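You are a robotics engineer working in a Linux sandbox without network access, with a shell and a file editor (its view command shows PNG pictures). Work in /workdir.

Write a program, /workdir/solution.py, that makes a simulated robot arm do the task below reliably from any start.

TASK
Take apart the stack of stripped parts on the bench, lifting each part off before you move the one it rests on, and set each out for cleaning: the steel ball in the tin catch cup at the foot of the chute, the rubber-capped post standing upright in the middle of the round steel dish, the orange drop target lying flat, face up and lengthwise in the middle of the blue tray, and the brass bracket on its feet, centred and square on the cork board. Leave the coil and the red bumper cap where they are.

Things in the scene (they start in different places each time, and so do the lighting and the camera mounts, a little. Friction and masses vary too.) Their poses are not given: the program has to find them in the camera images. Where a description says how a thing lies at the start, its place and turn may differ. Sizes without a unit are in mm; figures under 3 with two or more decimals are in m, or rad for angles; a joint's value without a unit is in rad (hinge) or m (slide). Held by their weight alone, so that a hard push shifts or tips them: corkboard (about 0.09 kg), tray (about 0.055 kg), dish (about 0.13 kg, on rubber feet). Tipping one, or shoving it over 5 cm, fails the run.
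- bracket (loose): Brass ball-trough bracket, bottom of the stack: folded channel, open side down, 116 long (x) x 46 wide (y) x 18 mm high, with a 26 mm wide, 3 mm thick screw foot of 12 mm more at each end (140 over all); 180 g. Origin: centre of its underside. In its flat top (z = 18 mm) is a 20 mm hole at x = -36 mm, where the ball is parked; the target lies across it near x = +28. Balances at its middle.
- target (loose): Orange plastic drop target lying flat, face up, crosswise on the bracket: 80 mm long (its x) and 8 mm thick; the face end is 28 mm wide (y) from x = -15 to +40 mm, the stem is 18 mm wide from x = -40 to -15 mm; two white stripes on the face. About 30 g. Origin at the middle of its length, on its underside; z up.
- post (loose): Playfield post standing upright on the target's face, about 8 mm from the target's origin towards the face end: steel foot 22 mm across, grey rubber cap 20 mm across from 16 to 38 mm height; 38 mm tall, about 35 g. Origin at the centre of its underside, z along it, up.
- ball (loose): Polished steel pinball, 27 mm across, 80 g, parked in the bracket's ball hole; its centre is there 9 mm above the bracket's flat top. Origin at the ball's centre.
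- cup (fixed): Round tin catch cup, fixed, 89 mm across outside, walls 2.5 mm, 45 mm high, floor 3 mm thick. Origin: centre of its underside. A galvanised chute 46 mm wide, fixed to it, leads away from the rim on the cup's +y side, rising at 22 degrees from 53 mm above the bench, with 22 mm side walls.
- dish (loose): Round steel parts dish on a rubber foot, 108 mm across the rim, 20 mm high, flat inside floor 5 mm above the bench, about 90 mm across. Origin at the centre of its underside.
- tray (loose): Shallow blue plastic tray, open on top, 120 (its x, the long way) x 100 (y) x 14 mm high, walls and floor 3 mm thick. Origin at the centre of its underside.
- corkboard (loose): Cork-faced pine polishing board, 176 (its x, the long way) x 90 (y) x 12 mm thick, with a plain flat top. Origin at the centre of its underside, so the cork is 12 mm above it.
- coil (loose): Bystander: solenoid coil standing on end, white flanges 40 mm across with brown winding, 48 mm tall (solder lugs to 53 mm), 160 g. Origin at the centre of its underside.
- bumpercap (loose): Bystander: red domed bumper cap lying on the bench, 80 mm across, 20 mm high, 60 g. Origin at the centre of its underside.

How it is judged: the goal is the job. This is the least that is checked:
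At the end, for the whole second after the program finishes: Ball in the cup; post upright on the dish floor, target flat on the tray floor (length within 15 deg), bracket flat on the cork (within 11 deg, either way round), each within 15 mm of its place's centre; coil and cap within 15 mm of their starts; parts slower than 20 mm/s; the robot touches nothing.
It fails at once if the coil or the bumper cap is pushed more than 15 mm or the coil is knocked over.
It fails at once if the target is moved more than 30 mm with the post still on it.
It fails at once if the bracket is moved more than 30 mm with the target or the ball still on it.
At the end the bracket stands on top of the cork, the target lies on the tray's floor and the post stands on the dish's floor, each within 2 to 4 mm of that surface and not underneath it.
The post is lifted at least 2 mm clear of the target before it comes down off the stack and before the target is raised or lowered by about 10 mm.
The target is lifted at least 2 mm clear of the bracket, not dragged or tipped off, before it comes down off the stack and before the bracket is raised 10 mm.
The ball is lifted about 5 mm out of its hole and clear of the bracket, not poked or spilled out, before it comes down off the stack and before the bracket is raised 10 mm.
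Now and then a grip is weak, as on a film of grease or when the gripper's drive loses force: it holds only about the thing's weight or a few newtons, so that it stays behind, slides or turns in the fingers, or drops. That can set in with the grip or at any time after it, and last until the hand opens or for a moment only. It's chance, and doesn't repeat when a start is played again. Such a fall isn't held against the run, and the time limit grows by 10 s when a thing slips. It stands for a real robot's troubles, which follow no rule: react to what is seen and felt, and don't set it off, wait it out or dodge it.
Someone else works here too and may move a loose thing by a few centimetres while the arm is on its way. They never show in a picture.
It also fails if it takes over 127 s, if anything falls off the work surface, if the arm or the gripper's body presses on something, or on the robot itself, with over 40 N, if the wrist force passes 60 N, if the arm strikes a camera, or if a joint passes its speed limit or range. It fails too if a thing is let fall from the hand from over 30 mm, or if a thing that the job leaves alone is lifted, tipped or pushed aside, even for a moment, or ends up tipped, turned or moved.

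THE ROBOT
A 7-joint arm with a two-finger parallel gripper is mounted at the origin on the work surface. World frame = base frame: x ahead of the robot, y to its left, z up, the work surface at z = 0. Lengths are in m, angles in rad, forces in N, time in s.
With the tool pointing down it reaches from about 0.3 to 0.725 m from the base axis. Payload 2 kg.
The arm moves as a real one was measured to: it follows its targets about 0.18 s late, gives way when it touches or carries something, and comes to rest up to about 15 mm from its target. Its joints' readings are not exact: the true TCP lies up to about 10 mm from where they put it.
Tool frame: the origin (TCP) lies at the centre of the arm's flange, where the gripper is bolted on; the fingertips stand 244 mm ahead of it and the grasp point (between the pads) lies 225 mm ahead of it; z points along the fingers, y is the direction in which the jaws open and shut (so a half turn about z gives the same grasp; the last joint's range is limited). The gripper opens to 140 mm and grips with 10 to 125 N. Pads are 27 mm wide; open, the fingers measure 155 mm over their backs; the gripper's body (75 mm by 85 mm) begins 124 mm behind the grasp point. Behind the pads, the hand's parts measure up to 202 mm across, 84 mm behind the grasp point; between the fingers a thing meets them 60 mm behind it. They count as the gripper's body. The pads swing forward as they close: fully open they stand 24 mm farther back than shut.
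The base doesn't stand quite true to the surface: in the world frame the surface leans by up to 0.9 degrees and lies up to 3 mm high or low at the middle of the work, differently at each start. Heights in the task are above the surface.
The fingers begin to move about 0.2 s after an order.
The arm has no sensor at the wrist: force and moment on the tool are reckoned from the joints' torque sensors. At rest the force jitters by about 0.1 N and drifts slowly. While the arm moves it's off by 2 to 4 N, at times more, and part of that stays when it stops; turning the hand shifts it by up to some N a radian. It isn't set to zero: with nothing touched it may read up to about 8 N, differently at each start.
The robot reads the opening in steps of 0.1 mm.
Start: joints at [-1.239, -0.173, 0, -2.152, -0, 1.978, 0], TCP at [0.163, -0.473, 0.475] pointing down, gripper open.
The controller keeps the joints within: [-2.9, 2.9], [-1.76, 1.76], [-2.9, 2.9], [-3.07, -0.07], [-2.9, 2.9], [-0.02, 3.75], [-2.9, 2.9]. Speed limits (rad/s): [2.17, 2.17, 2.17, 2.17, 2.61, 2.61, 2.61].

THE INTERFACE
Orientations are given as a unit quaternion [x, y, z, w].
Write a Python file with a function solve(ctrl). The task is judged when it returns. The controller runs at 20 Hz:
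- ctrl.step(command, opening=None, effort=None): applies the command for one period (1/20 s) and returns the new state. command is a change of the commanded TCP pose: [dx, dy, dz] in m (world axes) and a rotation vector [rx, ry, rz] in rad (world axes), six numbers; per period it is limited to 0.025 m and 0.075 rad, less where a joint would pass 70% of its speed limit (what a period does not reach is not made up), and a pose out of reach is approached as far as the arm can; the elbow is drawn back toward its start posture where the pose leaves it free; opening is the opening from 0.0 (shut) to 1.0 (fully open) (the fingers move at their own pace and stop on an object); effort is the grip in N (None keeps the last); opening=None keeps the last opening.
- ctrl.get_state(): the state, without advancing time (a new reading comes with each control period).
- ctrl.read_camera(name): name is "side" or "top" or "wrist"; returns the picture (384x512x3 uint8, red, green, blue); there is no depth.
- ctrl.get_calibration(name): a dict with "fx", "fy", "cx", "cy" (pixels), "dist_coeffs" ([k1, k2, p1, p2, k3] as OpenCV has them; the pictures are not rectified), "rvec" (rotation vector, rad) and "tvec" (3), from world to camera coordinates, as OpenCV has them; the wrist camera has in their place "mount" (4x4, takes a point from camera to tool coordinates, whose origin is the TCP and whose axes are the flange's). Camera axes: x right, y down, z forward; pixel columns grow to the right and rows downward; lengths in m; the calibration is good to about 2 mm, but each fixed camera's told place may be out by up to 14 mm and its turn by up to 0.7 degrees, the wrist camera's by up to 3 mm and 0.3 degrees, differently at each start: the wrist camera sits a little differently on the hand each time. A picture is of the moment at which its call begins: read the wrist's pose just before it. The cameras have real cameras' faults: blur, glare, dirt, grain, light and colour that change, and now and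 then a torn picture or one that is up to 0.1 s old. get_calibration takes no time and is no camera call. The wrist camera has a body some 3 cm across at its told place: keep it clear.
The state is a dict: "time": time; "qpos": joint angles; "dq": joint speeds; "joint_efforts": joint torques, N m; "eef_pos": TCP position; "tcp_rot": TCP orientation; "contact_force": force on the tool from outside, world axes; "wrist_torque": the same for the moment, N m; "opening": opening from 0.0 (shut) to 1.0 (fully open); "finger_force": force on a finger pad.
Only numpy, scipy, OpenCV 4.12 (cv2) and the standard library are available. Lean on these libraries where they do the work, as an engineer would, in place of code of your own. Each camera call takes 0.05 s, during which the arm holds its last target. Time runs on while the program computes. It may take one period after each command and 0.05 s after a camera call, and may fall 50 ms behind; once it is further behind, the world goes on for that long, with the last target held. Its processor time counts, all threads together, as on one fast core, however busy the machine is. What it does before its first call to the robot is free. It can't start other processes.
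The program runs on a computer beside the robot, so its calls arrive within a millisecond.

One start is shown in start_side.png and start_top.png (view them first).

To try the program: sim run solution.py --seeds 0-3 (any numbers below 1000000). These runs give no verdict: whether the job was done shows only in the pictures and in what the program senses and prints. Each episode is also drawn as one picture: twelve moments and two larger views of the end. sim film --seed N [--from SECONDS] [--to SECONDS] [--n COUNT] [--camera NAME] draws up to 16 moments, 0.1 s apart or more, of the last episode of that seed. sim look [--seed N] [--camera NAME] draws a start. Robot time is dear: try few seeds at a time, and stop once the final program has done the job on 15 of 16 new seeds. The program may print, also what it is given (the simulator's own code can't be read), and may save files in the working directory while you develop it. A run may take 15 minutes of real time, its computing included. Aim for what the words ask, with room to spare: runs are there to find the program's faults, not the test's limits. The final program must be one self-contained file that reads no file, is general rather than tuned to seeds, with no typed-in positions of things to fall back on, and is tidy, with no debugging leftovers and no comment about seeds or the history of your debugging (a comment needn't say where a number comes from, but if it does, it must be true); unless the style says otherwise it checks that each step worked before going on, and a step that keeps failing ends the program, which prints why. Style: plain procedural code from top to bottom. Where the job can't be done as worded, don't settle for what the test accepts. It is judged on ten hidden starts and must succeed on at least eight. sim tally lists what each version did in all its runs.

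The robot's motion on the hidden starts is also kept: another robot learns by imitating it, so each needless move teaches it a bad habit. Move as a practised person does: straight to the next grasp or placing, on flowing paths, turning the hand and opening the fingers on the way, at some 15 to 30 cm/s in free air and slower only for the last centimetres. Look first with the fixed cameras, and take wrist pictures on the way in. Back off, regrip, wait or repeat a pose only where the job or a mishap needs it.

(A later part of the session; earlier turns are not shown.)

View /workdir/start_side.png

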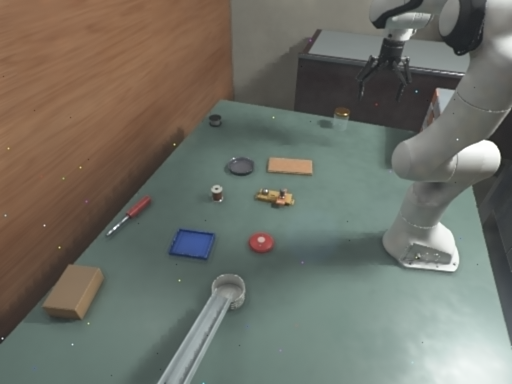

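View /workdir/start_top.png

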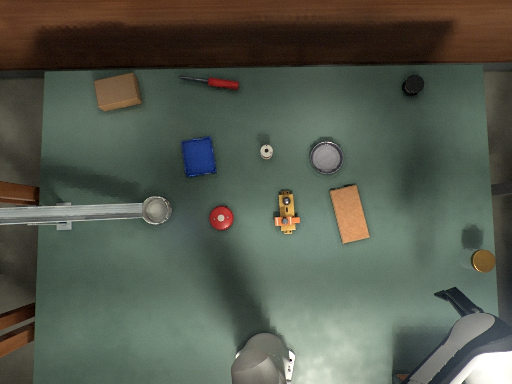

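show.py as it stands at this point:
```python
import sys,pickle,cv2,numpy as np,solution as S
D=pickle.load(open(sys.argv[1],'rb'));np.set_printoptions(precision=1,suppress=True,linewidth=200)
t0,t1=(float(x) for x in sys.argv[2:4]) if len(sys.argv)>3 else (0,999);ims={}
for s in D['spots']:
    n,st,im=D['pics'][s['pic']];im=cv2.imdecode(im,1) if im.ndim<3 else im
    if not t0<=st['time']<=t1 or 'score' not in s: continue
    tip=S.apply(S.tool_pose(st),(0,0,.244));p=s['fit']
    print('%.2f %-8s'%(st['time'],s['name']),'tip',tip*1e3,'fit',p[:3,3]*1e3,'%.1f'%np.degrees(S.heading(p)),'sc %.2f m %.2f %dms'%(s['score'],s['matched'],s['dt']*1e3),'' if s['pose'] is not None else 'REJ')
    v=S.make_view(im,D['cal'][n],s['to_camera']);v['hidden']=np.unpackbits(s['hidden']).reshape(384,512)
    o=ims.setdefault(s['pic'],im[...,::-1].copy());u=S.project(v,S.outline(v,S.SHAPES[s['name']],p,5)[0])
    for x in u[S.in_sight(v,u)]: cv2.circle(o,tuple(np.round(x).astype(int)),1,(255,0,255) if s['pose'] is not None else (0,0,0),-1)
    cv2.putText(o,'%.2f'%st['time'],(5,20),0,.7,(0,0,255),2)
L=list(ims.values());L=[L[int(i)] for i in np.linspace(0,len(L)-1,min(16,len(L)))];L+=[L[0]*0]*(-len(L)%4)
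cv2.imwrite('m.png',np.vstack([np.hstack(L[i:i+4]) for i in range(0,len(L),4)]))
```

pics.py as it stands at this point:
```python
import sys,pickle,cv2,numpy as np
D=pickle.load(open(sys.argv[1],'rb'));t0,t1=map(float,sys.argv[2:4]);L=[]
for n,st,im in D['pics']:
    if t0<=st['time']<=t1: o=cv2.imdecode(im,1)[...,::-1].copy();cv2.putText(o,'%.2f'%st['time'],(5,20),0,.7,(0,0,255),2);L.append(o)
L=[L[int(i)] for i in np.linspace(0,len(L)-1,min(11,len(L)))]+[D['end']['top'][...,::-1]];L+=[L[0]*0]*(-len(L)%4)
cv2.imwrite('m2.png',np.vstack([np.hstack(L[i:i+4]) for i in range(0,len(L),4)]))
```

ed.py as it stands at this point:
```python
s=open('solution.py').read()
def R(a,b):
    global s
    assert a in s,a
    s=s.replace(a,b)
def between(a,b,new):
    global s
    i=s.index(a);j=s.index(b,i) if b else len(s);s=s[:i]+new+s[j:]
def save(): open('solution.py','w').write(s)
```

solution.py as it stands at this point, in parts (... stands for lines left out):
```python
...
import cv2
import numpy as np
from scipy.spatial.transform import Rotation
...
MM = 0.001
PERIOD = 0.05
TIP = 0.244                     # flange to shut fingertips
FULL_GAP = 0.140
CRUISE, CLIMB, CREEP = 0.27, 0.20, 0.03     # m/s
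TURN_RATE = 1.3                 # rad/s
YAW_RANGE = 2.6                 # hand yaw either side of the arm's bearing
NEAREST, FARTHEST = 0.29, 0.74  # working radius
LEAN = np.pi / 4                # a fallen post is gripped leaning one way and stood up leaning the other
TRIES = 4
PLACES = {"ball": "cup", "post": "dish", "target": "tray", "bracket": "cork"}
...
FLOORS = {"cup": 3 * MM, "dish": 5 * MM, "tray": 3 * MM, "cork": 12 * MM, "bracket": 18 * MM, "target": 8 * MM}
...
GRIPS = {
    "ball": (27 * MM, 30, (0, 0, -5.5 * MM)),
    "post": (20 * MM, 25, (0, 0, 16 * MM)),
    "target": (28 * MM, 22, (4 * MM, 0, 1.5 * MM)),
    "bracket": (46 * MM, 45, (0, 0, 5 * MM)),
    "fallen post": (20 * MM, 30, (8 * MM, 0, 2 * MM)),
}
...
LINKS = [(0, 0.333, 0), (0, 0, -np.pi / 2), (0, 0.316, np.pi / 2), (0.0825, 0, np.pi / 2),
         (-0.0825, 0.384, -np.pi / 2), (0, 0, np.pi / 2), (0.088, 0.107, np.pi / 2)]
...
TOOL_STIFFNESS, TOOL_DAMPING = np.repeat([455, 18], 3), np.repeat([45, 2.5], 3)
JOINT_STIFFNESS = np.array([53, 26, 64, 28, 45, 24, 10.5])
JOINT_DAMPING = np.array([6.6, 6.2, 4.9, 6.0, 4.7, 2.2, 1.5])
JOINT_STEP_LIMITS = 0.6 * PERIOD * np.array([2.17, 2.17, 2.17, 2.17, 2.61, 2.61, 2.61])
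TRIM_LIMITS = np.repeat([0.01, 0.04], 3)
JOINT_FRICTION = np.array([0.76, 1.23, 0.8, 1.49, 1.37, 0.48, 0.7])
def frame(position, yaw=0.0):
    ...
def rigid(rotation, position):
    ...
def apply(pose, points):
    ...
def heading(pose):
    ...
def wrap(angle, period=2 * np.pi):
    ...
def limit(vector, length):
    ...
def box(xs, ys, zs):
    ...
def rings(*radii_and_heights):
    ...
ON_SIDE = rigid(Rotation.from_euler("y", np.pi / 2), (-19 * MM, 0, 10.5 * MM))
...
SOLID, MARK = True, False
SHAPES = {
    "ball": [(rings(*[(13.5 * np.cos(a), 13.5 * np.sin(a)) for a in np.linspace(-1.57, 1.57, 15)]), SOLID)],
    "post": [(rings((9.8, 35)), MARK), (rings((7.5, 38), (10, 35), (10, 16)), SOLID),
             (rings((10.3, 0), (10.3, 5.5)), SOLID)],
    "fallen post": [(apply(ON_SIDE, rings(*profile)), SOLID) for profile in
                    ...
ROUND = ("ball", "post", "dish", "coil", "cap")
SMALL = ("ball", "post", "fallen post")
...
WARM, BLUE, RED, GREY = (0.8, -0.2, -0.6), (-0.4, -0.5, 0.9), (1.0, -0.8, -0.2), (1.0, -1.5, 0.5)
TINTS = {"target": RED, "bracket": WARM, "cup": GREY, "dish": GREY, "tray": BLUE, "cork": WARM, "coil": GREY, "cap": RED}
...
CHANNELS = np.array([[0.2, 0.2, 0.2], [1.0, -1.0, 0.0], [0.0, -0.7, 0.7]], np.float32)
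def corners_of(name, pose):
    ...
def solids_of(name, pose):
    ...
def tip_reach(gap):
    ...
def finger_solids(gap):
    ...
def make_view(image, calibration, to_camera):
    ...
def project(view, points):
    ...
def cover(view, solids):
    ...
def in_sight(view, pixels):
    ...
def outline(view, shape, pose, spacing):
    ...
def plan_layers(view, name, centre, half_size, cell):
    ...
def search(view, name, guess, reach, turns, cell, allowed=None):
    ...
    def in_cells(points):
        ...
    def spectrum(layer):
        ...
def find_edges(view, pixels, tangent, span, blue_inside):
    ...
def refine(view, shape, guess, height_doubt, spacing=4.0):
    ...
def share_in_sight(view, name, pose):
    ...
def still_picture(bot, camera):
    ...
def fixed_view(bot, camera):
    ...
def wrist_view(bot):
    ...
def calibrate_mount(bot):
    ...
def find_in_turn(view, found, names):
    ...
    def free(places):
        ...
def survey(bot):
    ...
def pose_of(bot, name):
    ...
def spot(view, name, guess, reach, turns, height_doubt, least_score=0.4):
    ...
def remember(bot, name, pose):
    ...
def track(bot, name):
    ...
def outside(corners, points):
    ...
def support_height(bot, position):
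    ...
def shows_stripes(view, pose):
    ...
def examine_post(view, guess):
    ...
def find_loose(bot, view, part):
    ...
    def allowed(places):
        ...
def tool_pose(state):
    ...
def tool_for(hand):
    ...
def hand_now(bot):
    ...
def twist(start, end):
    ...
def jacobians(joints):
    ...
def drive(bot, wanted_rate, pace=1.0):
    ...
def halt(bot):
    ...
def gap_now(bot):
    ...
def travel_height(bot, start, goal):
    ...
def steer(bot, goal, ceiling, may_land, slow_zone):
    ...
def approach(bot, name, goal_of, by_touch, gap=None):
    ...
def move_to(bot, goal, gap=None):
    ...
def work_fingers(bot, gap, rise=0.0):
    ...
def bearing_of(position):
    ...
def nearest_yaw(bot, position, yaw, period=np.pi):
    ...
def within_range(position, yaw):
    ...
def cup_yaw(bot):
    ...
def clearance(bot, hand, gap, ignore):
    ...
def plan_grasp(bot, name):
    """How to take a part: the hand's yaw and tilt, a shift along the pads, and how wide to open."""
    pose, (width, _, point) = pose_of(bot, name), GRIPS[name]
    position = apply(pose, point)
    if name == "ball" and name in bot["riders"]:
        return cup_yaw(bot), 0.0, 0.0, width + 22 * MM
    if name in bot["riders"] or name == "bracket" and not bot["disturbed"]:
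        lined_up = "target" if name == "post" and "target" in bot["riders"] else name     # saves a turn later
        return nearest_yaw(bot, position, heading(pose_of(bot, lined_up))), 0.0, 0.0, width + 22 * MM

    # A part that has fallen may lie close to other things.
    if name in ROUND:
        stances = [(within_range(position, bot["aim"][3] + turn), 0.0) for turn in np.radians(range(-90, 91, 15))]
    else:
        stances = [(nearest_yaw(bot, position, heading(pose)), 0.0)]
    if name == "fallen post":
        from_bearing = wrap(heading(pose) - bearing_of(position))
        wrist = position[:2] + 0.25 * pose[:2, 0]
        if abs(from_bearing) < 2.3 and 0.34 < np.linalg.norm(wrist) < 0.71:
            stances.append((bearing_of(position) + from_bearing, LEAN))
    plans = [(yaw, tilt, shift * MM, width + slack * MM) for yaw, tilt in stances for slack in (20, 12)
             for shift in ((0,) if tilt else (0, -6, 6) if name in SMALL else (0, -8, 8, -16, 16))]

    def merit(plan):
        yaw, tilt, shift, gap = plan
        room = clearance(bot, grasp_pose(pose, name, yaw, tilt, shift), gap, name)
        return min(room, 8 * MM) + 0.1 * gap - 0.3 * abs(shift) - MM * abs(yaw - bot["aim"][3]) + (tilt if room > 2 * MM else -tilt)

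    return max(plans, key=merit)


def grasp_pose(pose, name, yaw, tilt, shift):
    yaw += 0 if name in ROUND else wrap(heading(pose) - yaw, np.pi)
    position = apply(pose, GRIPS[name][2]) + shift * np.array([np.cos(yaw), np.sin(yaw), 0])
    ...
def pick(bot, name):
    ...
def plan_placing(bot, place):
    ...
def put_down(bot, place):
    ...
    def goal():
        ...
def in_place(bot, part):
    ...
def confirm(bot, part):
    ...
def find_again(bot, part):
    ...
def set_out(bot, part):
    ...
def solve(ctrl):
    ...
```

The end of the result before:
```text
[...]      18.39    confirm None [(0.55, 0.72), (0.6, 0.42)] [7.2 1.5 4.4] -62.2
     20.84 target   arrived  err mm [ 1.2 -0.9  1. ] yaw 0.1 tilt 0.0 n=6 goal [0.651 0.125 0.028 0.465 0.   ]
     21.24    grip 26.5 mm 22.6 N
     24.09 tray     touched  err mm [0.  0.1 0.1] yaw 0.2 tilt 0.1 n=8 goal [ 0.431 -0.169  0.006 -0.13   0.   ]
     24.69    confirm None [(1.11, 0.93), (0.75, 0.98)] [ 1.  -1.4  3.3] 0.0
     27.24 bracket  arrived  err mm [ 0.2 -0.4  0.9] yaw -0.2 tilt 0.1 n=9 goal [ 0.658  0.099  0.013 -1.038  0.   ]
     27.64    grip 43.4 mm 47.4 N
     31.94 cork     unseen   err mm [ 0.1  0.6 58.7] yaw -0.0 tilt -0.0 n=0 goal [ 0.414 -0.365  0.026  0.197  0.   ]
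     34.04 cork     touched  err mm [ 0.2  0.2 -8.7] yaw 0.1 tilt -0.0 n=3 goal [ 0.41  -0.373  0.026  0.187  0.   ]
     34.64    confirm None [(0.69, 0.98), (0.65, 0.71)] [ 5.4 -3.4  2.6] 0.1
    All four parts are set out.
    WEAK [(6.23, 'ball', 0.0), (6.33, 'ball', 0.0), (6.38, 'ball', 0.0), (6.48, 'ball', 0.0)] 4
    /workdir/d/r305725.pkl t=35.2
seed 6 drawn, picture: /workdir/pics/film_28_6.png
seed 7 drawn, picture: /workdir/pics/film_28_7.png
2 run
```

```bash
cd /workdir && python3 show.py d/r305725.pkl 29.5 34.7; cp m.png m3.png; python3 pics.py d/r286555.pkl 20.5 26
```

View /workdir/m3.png

View /workdir/m2.png

```text
29.74 cork     tip [ 495.1 -211.9   84.6] fit [ 412.8 -372.9    8.4] 11.3 sc 0.60 m 0.99 32ms REJ
29.89 cork     tip [ 476.4 -245.2   84.4] fit [ 413.  -369.3    8.5] 11.1 sc 0.92 m 0.17 27ms REJ
30.04 cork     tip [ 458.4 -277.    84.4] fit [ 412.2 -370.2    8.5] 11.1 sc 0.78 m 0.18 31ms REJ
30.19 cork     tip [ 439.6 -309.9   84.8] fit [ 412.2 -368.7    8.4] 11.4 sc 0.69 m 0.52 28ms REJ
30.34 cork     tip [ 423.8 -339.7   84.6] fit [ 411.5 -369.3    8.4] 11.3 sc 0.55 m 0.55 27ms REJ
30.49 cork     tip [ 413.7 -359.    83.8] fit [ 411.2 -370.2    8.4] 11.6 sc 0.55 m 0.29 36ms REJ
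30.64 cork     tip [ 411.2 -365.1   83.4] fit [ 411.9 -371.5    8.4] 11.2 sc 0.54 m 0.13 32ms REJ
30.79 cork     tip [ 412.2 -364.3   83.6] fit [ 412.  -371.4    8.4] 11.1 sc 0.54 m 0.26 55ms REJ
30.94 cork     tip [ 413.  -363.5   83.6] fit [ 412.1 -371.4    8.4] 11.1 sc 0.54 m 0.27 43ms REJ
31.09 cork     tip [ 413.1 -364.3   84.1] fit [ 412.2 -371.5    8.4] 11.2 sc 0.54 m 0.27 51ms REJ
31.24 cork     tip [ 412.8 -365.1   84.4] fit [ 411.1 -371.8    8.4] 10.8 sc 0.55 m 0.28 55ms REJ
31.39 cork     tip [ 413.2 -364.8   84.6] fit [ 412.2 -371.6    8.4] 11.0 sc 0.55 m 0.33 43ms REJ
31.54 cork     tip [ 413.9 -364.2   84.9] fit [ 411.7 -371.6    8.4] 11.1 sc 0.55 m 0.30 52ms REJ
31.69 cork     tip [ 413.9 -364.3   85.1] fit [ 411.7 -371.6    8.4] 11.1 sc 0.55 m 0.35 52ms REJ
31.84 cork     tip [ 413.6 -364.6   85.2] fit [ 412.  -371.5    8.4] 11.0 sc 0.56 m 0.32 67ms REJ
31.94 cork     tip [ 413.7 -364.6   85.2] fit [ 412.1 -371.5    8.4] 11.0 sc 0.56 m 0.34 36ms REJ
32.09 cork     tip [ 414.  -364.1   85.8] fit [ 411.7 -371.3    8.4] 11.2 sc 0.55 m 0.34 32ms REJ
32.24 cork     tip [ 414.3 -364.5   96.6] fit [ 410.9 -372.5    8.2] 10.7 sc 0.55 m 0.55 51ms REJ
32.39 cork     tip [ 415.3 -365.4  109.1] fit [ 409.9 -372.8    8.2] 11.0 sc 0.56 m 0.76 63ms 
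32.54 cork     tip [ 414.5 -365.1  115.1] fit [ 410.4 -373.     8.2] 10.7 sc 0.57 m 0.91 31ms 
32.69 cork     tip [ 412.3 -367.9  115.7] fit [ 409.8 -374.4    8.3] 10.5 sc 0.54 m 0.80 31ms 
32.84 cork     tip [ 409.6 -372.5  103.9] fit [ 411.  -373.7    8.4] 10.9 sc 0.49 m 0.60 27ms REJ
32.99 cork     tip [ 409.2 -372.5   79.3] fit [ 410.1 -372.9    8.5] 11.1 sc 0.53 m 0.24 27ms REJ
33.14 cork     tip [ 410.2 -370.8   57. ] fit [ 411.4 -372.     8.5] 11.1 sc 0.52 m 0.26 47ms REJ
34.64 bracket  tip [ 411.7 -374.1   34.5] fit [ 409.8 -373.5   10.5] -168.9 sc 0.69 m 0.98 76ms 
34.64 cork     tip [ 411.7 -374.1   34.5] fit [ 404.4 -370.1    7.9] 11.1 sc 0.65 m 0.71 19ms
```

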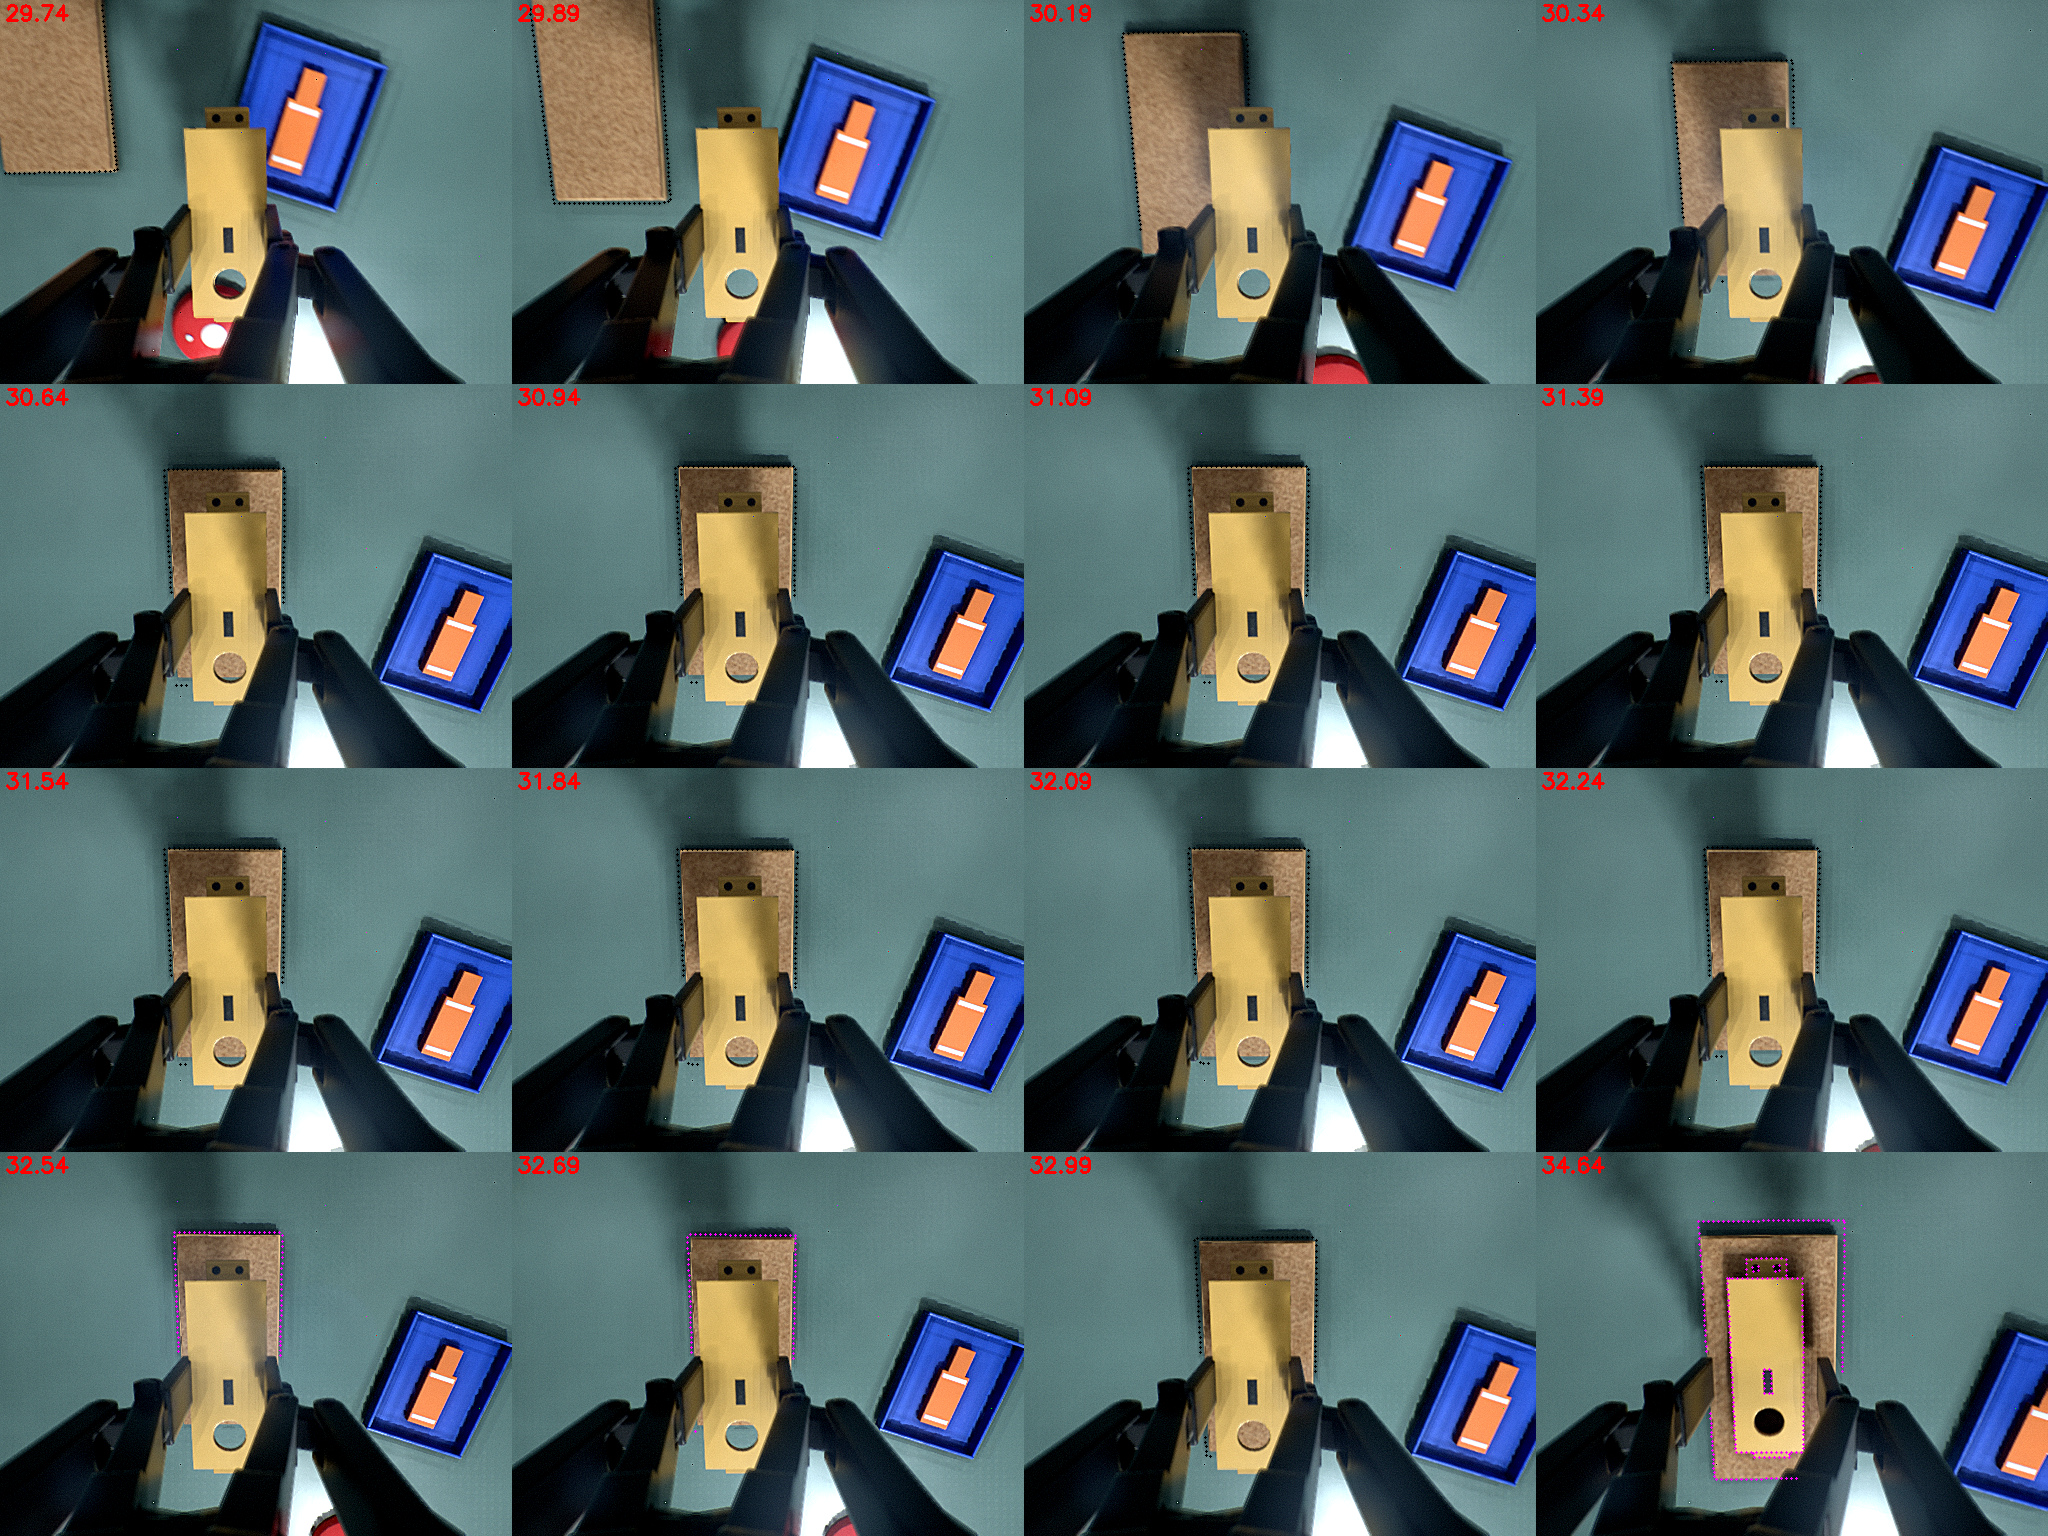

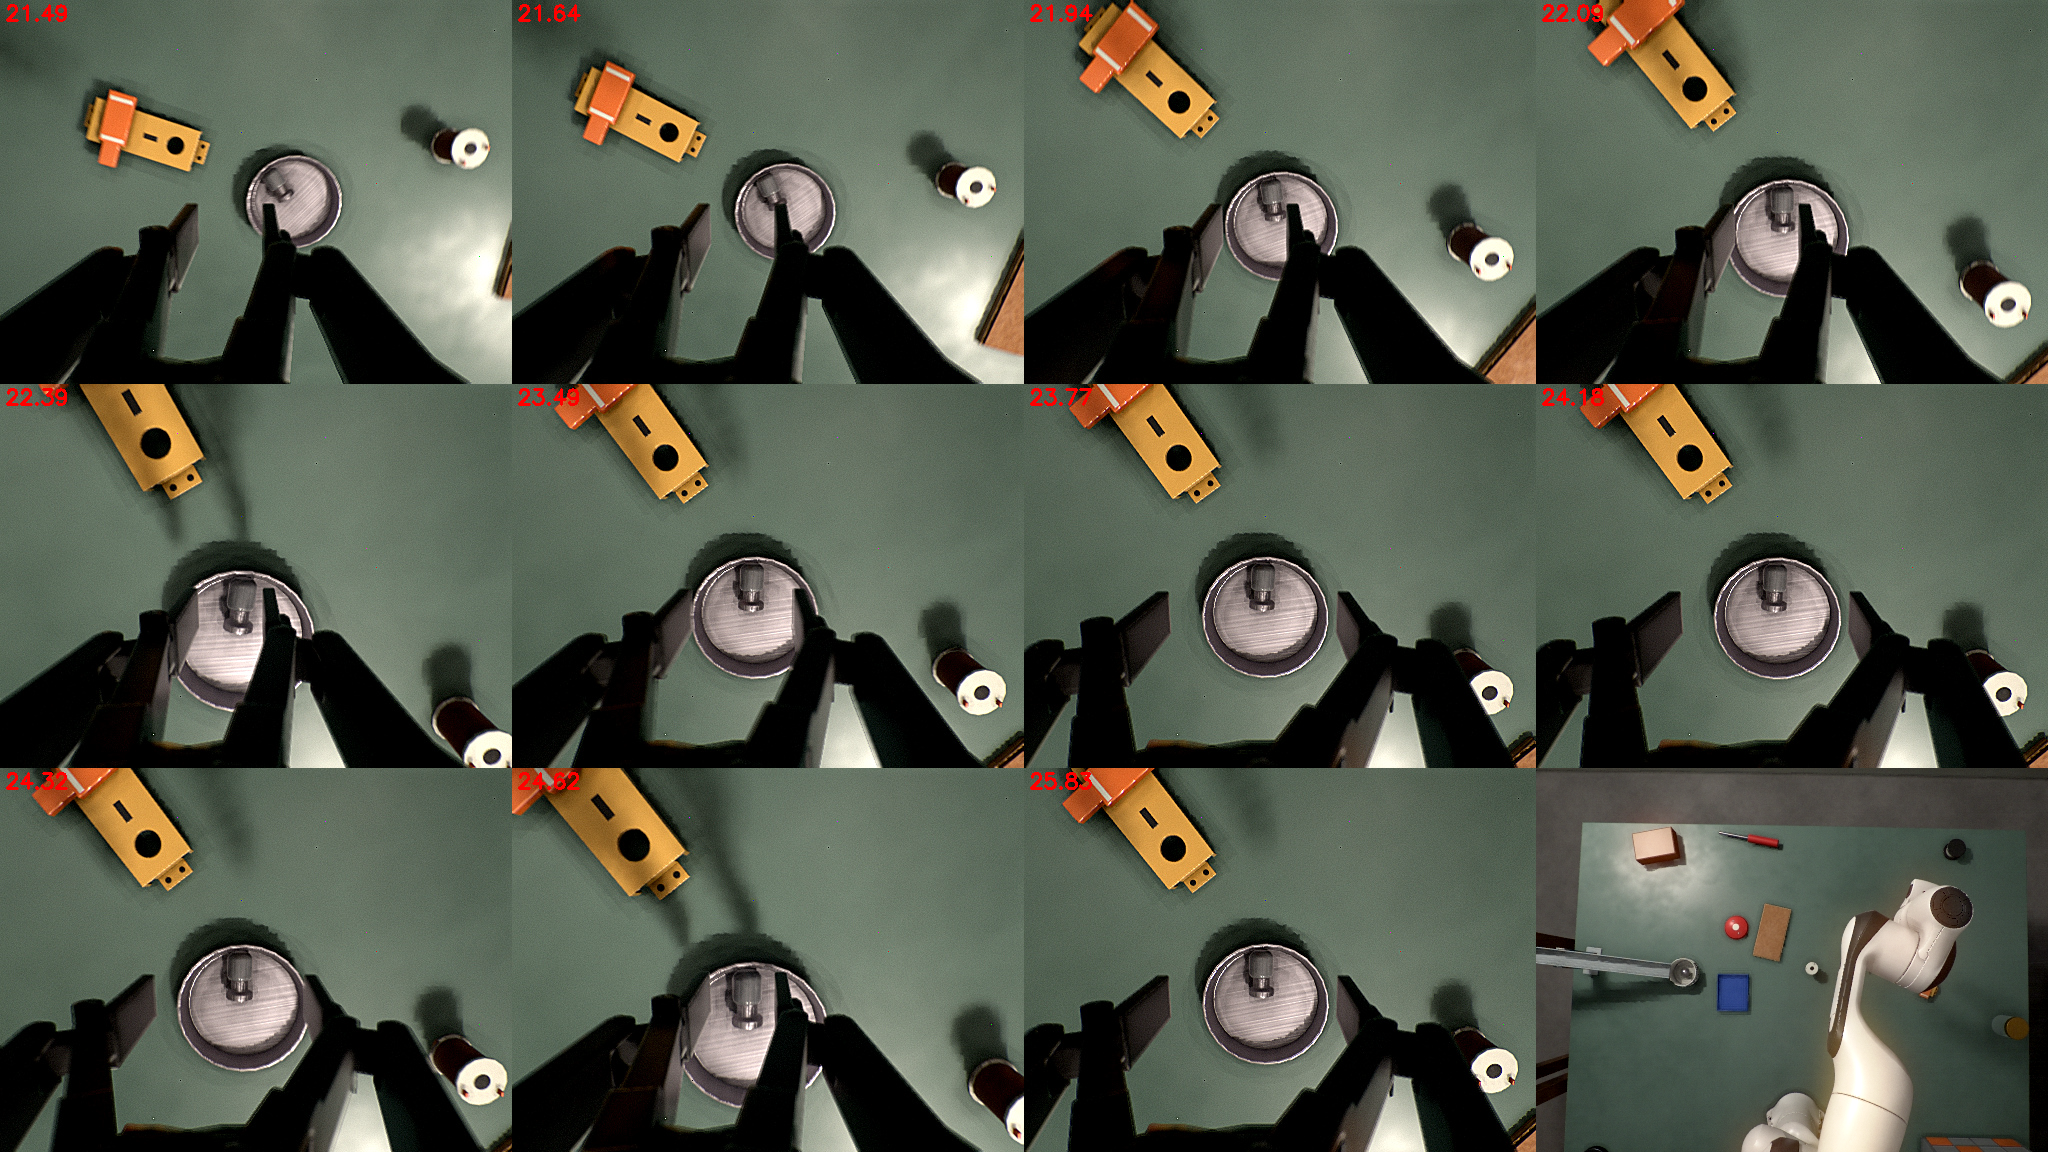

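```bash
cd /workdir && cat > tz2.py <<'E'
import pickle,glob,cv2,numpy as np,solution as S
np.set_printoptions(precision=1,suppress=True,linewidth=220)
for f in 'r76805 r79665 r88483 r76599 r98361 r96579 r99745 r113292 r133928 r149938 r166989 r261372 r305321 r305725'.split():
    D=pickle.load(open(f'd/{f}.pkl','rb'));line=f
    for name,part,tip in (('cork','bracket',17),('dish','post',21),('cup','ball',11)):
        held=[s for s in D['steps'] if s[6]==part]
        if not held: continue
        tz=S.apply(S.tool_pose(held[-1][0]),(0,0,.244))[2]*1e3-tip
        sp=[s for s in D['spots'] if s['name']==name and 'fit' in s and held[0][0]['time']<D['pics'][s['pic']][1]['time']<held[-1][0]['time']][-5:]
        res={}
        for s in sp:
            n,st,im=D['pics'][s['pic']];v=S.make_view(cv2.imdecode(im,1),D['cal'][n],s['to_camera']);v['hidden']=np.unpackbits(s['hidden']).reshape(384,512)
            for d in (.4,1,5):
                g=s['fit'].copy();g[2,3]=s['guess'][2,3];p,m=S.refine(v,S.SHAPES[name],g,d*1e-3);res.setdefault(d,[]).append((p[2,3]*1e3-tz,m))
        line+=' | '+name+' '+' '.join('%5.1f/%.2f'%tuple(np.median(r,0)) for r in res.values())
    print(line)
E
python3 tz2.py
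```

```text
r76805 | cork   1.6/0.91   1.1/0.90   0.7/0.93 | dish   0.4/0.98   0.1/0.99  -1.1/0.97 | cup  -1.0/0.84  -1.0/0.81  -0.8/0.82
r79665 | cork  -2.7/0.98  -2.3/1.00  -0.9/0.99 | dish   3.1/0.87   3.0/0.87   2.4/0.92 | cup   6.9/0.87   7.1/0.86   7.1/0.87
r88483 | cork  -8.5/0.90  -8.2/0.92  -6.9/0.89 | dish   2.2/0.86   1.5/0.86   0.5/0.87 | cup   4.4/0.79   2.9/0.81  -2.1/0.82
r76599 | cork  -2.2/0.99  -2.2/0.99  -2.1/0.99 | dish   0.7/0.84   0.6/0.85   0.1/0.88 | cup  -1.6/0.74  -1.8/0.76  -2.0/0.77
r98361 | cork  -6.4/0.97  -6.3/0.99  -6.5/0.99 | dish  -0.3/0.86  -0.3/0.85  -0.7/0.89 | cup   3.9/0.74   3.6/0.77   3.4/0.72
r96579 | cork  -4.6/0.96  -4.5/0.96  -4.5/0.96 | dish   0.8/0.66   0.6/0.65   7.3/0.85 | cup  -1.7/0.84  -0.8/0.86  -0.4/0.88
r99745 | cork  -3.0/0.87  -2.5/0.89  -1.1/0.96 | dish   1.0/0.83   0.2/0.83  -1.1/0.82 | cup   3.9/0.76   3.3/0.81   2.3/0.83
r113292 | cork  -3.6/0.99  -3.3/0.99  -3.3/1.00 | dish  -1.6/0.88  -1.6/0.90  -1.6/0.89 | cup   2.3/0.74   1.9/0.76   1.0/0.68
r133928 | cork   2.6/0.99   1.9/0.99  -2.3/0.99 | dish   2.9/0.75   2.2/0.76  -0.4/0.76 | cup -17.1/0.87 -17.7/0.88 -18.9/0.88
r149938 | cork   3.0/0.79   1.9/0.92  -4.7/0.98 | dish   3.7/0.79   2.4/0.83  -0.9/0.88 | cup   5.3/0.85   5.3/0.84   4.9/0.84
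r166989 | cork  -3.8/0.82  -2.9/0.86  -1.7/0.90 | dish  -2.4/0.86  -1.6/0.85   0.7/0.83 | cup   6.3/0.79   4.6/0.79   2.4/0.83
r261372 | cork   2.5/0.95   1.9/0.95  -2.3/0.98 | dish -12.5/0.79 -12.3/0.83 -12.1/0.82 | cup   5.0/0.79   3.6/0.78   2.1/0.79
r305321 | cork   1.1/0.95   0.9/0.96   0.6/0.96 | dish   1.6/0.90   2.5/0.91   4.4/0.94 | cup  -5.5/0.83  -6.0/0.88  -6.5/0.88
r305725 | cork   7.8/0.58   6.9/0.71  -1.7/1.00 | dish   1.2/0.92   0.2/0.92  -1.2/0.91 | cup   0.6/0.86   1.5/0.82   3.8/0.84
```

```bash
cd /workdir && python3 - <<'E'
from ed import *
R('''# their outlines tell their height poorly''','''# their outlines tell their height poorly, so start from the bench''')
R('reach, turns, 0.4 * MM)','reach, turns, 3 * MM)')
R('place, things[place], 0.04, [0], 2 * MM)','place, things[place], 0.04, [0], 3 * MM, 0.55)')
R('"post": 0.35}','"post": 0.32}')
R('''                room = min(room, (np.abs(distance + 3 * MM) - 3 * MM if name in ("tray", "dish") else distance).min())
''','''                if name in WALLS:
                    distance = np.abs(distance + WALLS[name] / 2) - WALLS[name] / 2
                room = min(room, distance.min())
''')
R('''# Width gripped''','''# Width, seen from above, of the walls inside which the fingers may have to work.
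WALLS = {"tray": 5 * MM, "dish": 10 * MM}
# Width gripped''')
R('''    plans = [(yaw, tilt, shift * MM, width + slack * MM) for yaw, tilt in stances for slack in (20, 12)
             for shift in ((0,) if tilt else (0, -6, 6) if name in SMALL else (0, -8, 8, -16, 16))]
''','''    shifts = (0, -6, 6) if name in ROUND else (0, -7, 7, -14, 14)
    plans = [(yaw, tilt, shift * MM, width + slack * MM) for yaw, tilt in stances for slack in (20, 12)
             for shift in ((0,) if tilt else shifts)]
''')
R('for tick in range(24):','for tick in range(20):')
save()
E
echo '{"drop":"post","after":0.9}' > cfg.json; sim run dev.py --seeds 3 | cut -c1-150; rm cfg.json
```

```text
seed 3: ran (29.72 s, 2.98 s of it while the program computed)
  peaks (forces smoothed over 0.04 s; joint_speed as a share of its limit): {'wrist_N': 8.74, 'joint_speed': 0.54}; upsets: ['dish was moved 25 mm at 
  printed:
    mount [-0.3 -0.3 -1.8] 0.91
      2.67 ball     arrived  err mm [-1.1  0.8  1.3] yaw -0.2 tilt 0.2 n=9 goal [ 0.446 -0.359  0.022 -1.363  0.   ]
      3.08    grip 23.8 mm 31.5 N
      7.53 cup      touched  err mm [ 1.5 -1.4  0.4] yaw -0.2 tilt -0.4 n=6 goal [ 0.454  0.369  0.014 -1.363  0.   ]
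     12.82 post     arrived  err mm [ 0.3 -1.2  1.4] yaw 0.2 tilt 0.1 n=7 goal [ 0.415 -0.418  0.039 -0.405  0.   ]
     13.22    grip 18.5 mm 25.2 N
       injected drop at 14.43 [ 0.5   -0.267  0.088 -0.4    0.002]
     14.82 dish     slipped  err mm [-2.9 -0.1 29.6] yaw 0.3 tilt -0.0 n=10 goal [ 0.523 -0.231  0.019 -0.405  0.   ]
    Looking again: the post slipped from the fingers.
     15.57    loose ('fallen post', array([ 497.4, -245.8,    4.4]), -158) {'score': 0.32, 'matched': 0.64}
     15.86    loose ('fallen post', array([ 499. , -249.5,    5.9]), -150) {'score': 0.35, 'matched': 0.56}
     16.12    loose ('fallen post', array([ 499.3, -249.3,    7.2]), -149) {'score': 0.31, 'matched': 0.64}
     17.69 fallen post blocked  err mm [4.1 3.3 9.4] yaw 0.3 tilt 0.1 n=5 goal [ 0.492 -0.252  0.009  0.582  0.   ]
    Looking again: the fallen post could not be reached (blocked).
     18.44    loose ('fallen post', array([ 502.2, -249.4,    6.8]), -131) {'score': 0.3, 'matched': 0.56}
     18.62    loose None {'score': 0.29, 'matched': 0.54}
     18.81    loose None {'score': 0.29, 'matched': 0.51}
     20.24    loose ('fallen post', array([ 495.4, -257.5,    2.3]), -141) {'score': 0.32, 'matched': 0.74}
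     20.53    loose ('fallen post', array([ 496.8, -258.3,    1.9]), -139) {'score': 0.33, 'matched': 0.77}
     22.24 fallen post blocked  err mm [ 1.  -2.2 15.4] yaw 2.0 tilt -0.0 n=10 goal [ 0.491 -0.255  0.004  0.719  0.   ]
    Looking again: the fallen post could not be reached (blocked).
     22.99    loose ('fallen post', array([ 502.8, -247.9,    2.8]), -140) {'score': 0.27, 'matched': 0.69}
     23.22    loose None {'score': 0.28, 'matched': 0.54}
     23.62    loose ('fallen post', array([ 496.4, -253.5,    3.1]), -141) {'score': 0.28, 'matched': 0.79}
     23.98    loose ('fallen post', array([ 496.1, -253.6,    3.3]), -141) {'score': 0.28, 'matched': 0.75}
     25.02 fallen post blocked  err mm [-0.9 -2.6 13.4] yaw 0.5 tilt 0.0 n=5 goal [ 0.491 -0.256  0.005  0.678  0.   ]
    Looking again: the fallen post could not be reached (blocked).
     25.77    loose ('fallen post', array([ 497.2, -253.9,    3.5]), -140) {'score': 0.29, 'matched': 0.82}
     25.96    loose ('fallen post', array([ 497.3, -254. ,    3.1]), -141) {'score': 0.29, 'matched': 0.73}
     27.01 fallen post blocked  err mm [-0.8 -2.1 13.6] yaw 1.3 tilt 0.0 n=5 goal [ 0.492 -0.256  0.005  0.674  0.   ]
    Looking again: the fallen post could not be reached (blocked).
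     27.76    loose ('fallen post', array([ 498.4, -254.4,    2.9]), -139) {'score': 0.31, 'matched': 0.84}
     27.99    loose ('fallen post', array([ 498.5, -254.5,    2.5]), -141) {'score': 0.28, 'matched': 0.66}
    Stopped: the fallen post could not be reached (blocked), after 5 tries.
    WEAK [(14.57, 'post', 0.0), (14.68, 'post', 0.0), (14.72, 'post', 0.0), (14.82, 'post', 0.0)] 4
    /workdir/d/r326643.pkl t=28.4
seed 3 drawn, picture: /workdir/pics/film_29_3.png
1 run
```

```bash
cd /workdir && python3 - <<'E'
from ed import *
between('''        return min(room, 8 * MM) + 0.1''','''    return max(plans, key=merit)''','''        comfort = min(room, 8 * MM) + 0.1 * gap - 0.3 * abs(shift) - MM * abs(yaw - bot["aim"][3])
        return comfort + 4 * min(room, 2 * MM) + (tilt if room > 2 * MM else -tilt)

''')
R('else (0, -7, 7, -14, 14)','else (0, -8, 8, -16, 16)')
save()
E
python3 - <<'E'
import pickle,numpy as np,solution as S,time
D=pickle.load(open('d/r326643.pkl','rb'));T=D['things'];print({k:(T[k][:3,3]*1e3).round() for k in T},S.heading(T['fallen post']))
b=dict(things=T,riders=D['lost']['riders'],aim=np.array([.5,-.25,.1,.6,0]),disturbed=False)
for sh in (0,-8,8,-16,16):
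  print(sh,[round(1e3*S.clearance(b,S.grasp_pose(T['fallen post'],'fallen post',.68,0,sh*1e-3),g,'fallen post'),1) for g in (.04,.032)])
t=time.process_time();print(S.plan_grasp(b,'fallen post'),time.process_time()-t)
E
```

```text
{'tray': array([387., 206.,   0.]), 'cork': array([587.,  84.,  -0.]), 'cap': array([605., 189.,   0.]), 'cup': array([454., 369.,   3.]), 'dish': array([ 520., -234.,   -3.]), 'bracket': array([ 432., -392.,    1.]), 'coil': array([472., -52.,  -4.]), 'ball': array([455., 367.,  20.]), 'fallen post': array([ 499., -254.,    2.])} -2.4525200745622193
0 [np.float64(-4.2), np.float64(-4.8)]
-8 [np.float64(-4.9), np.float64(-5.0)]
8 [np.float64(-4.7), np.float64(-4.6)]
-16 [np.float64(-4.5), np.float64(-4.8)]
16 [np.float64(-2.4), np.float64(0.3)]
(np.float64(0.6890725790275738), 0.0, 0.016, 0.032) 0.16669938000000006
```

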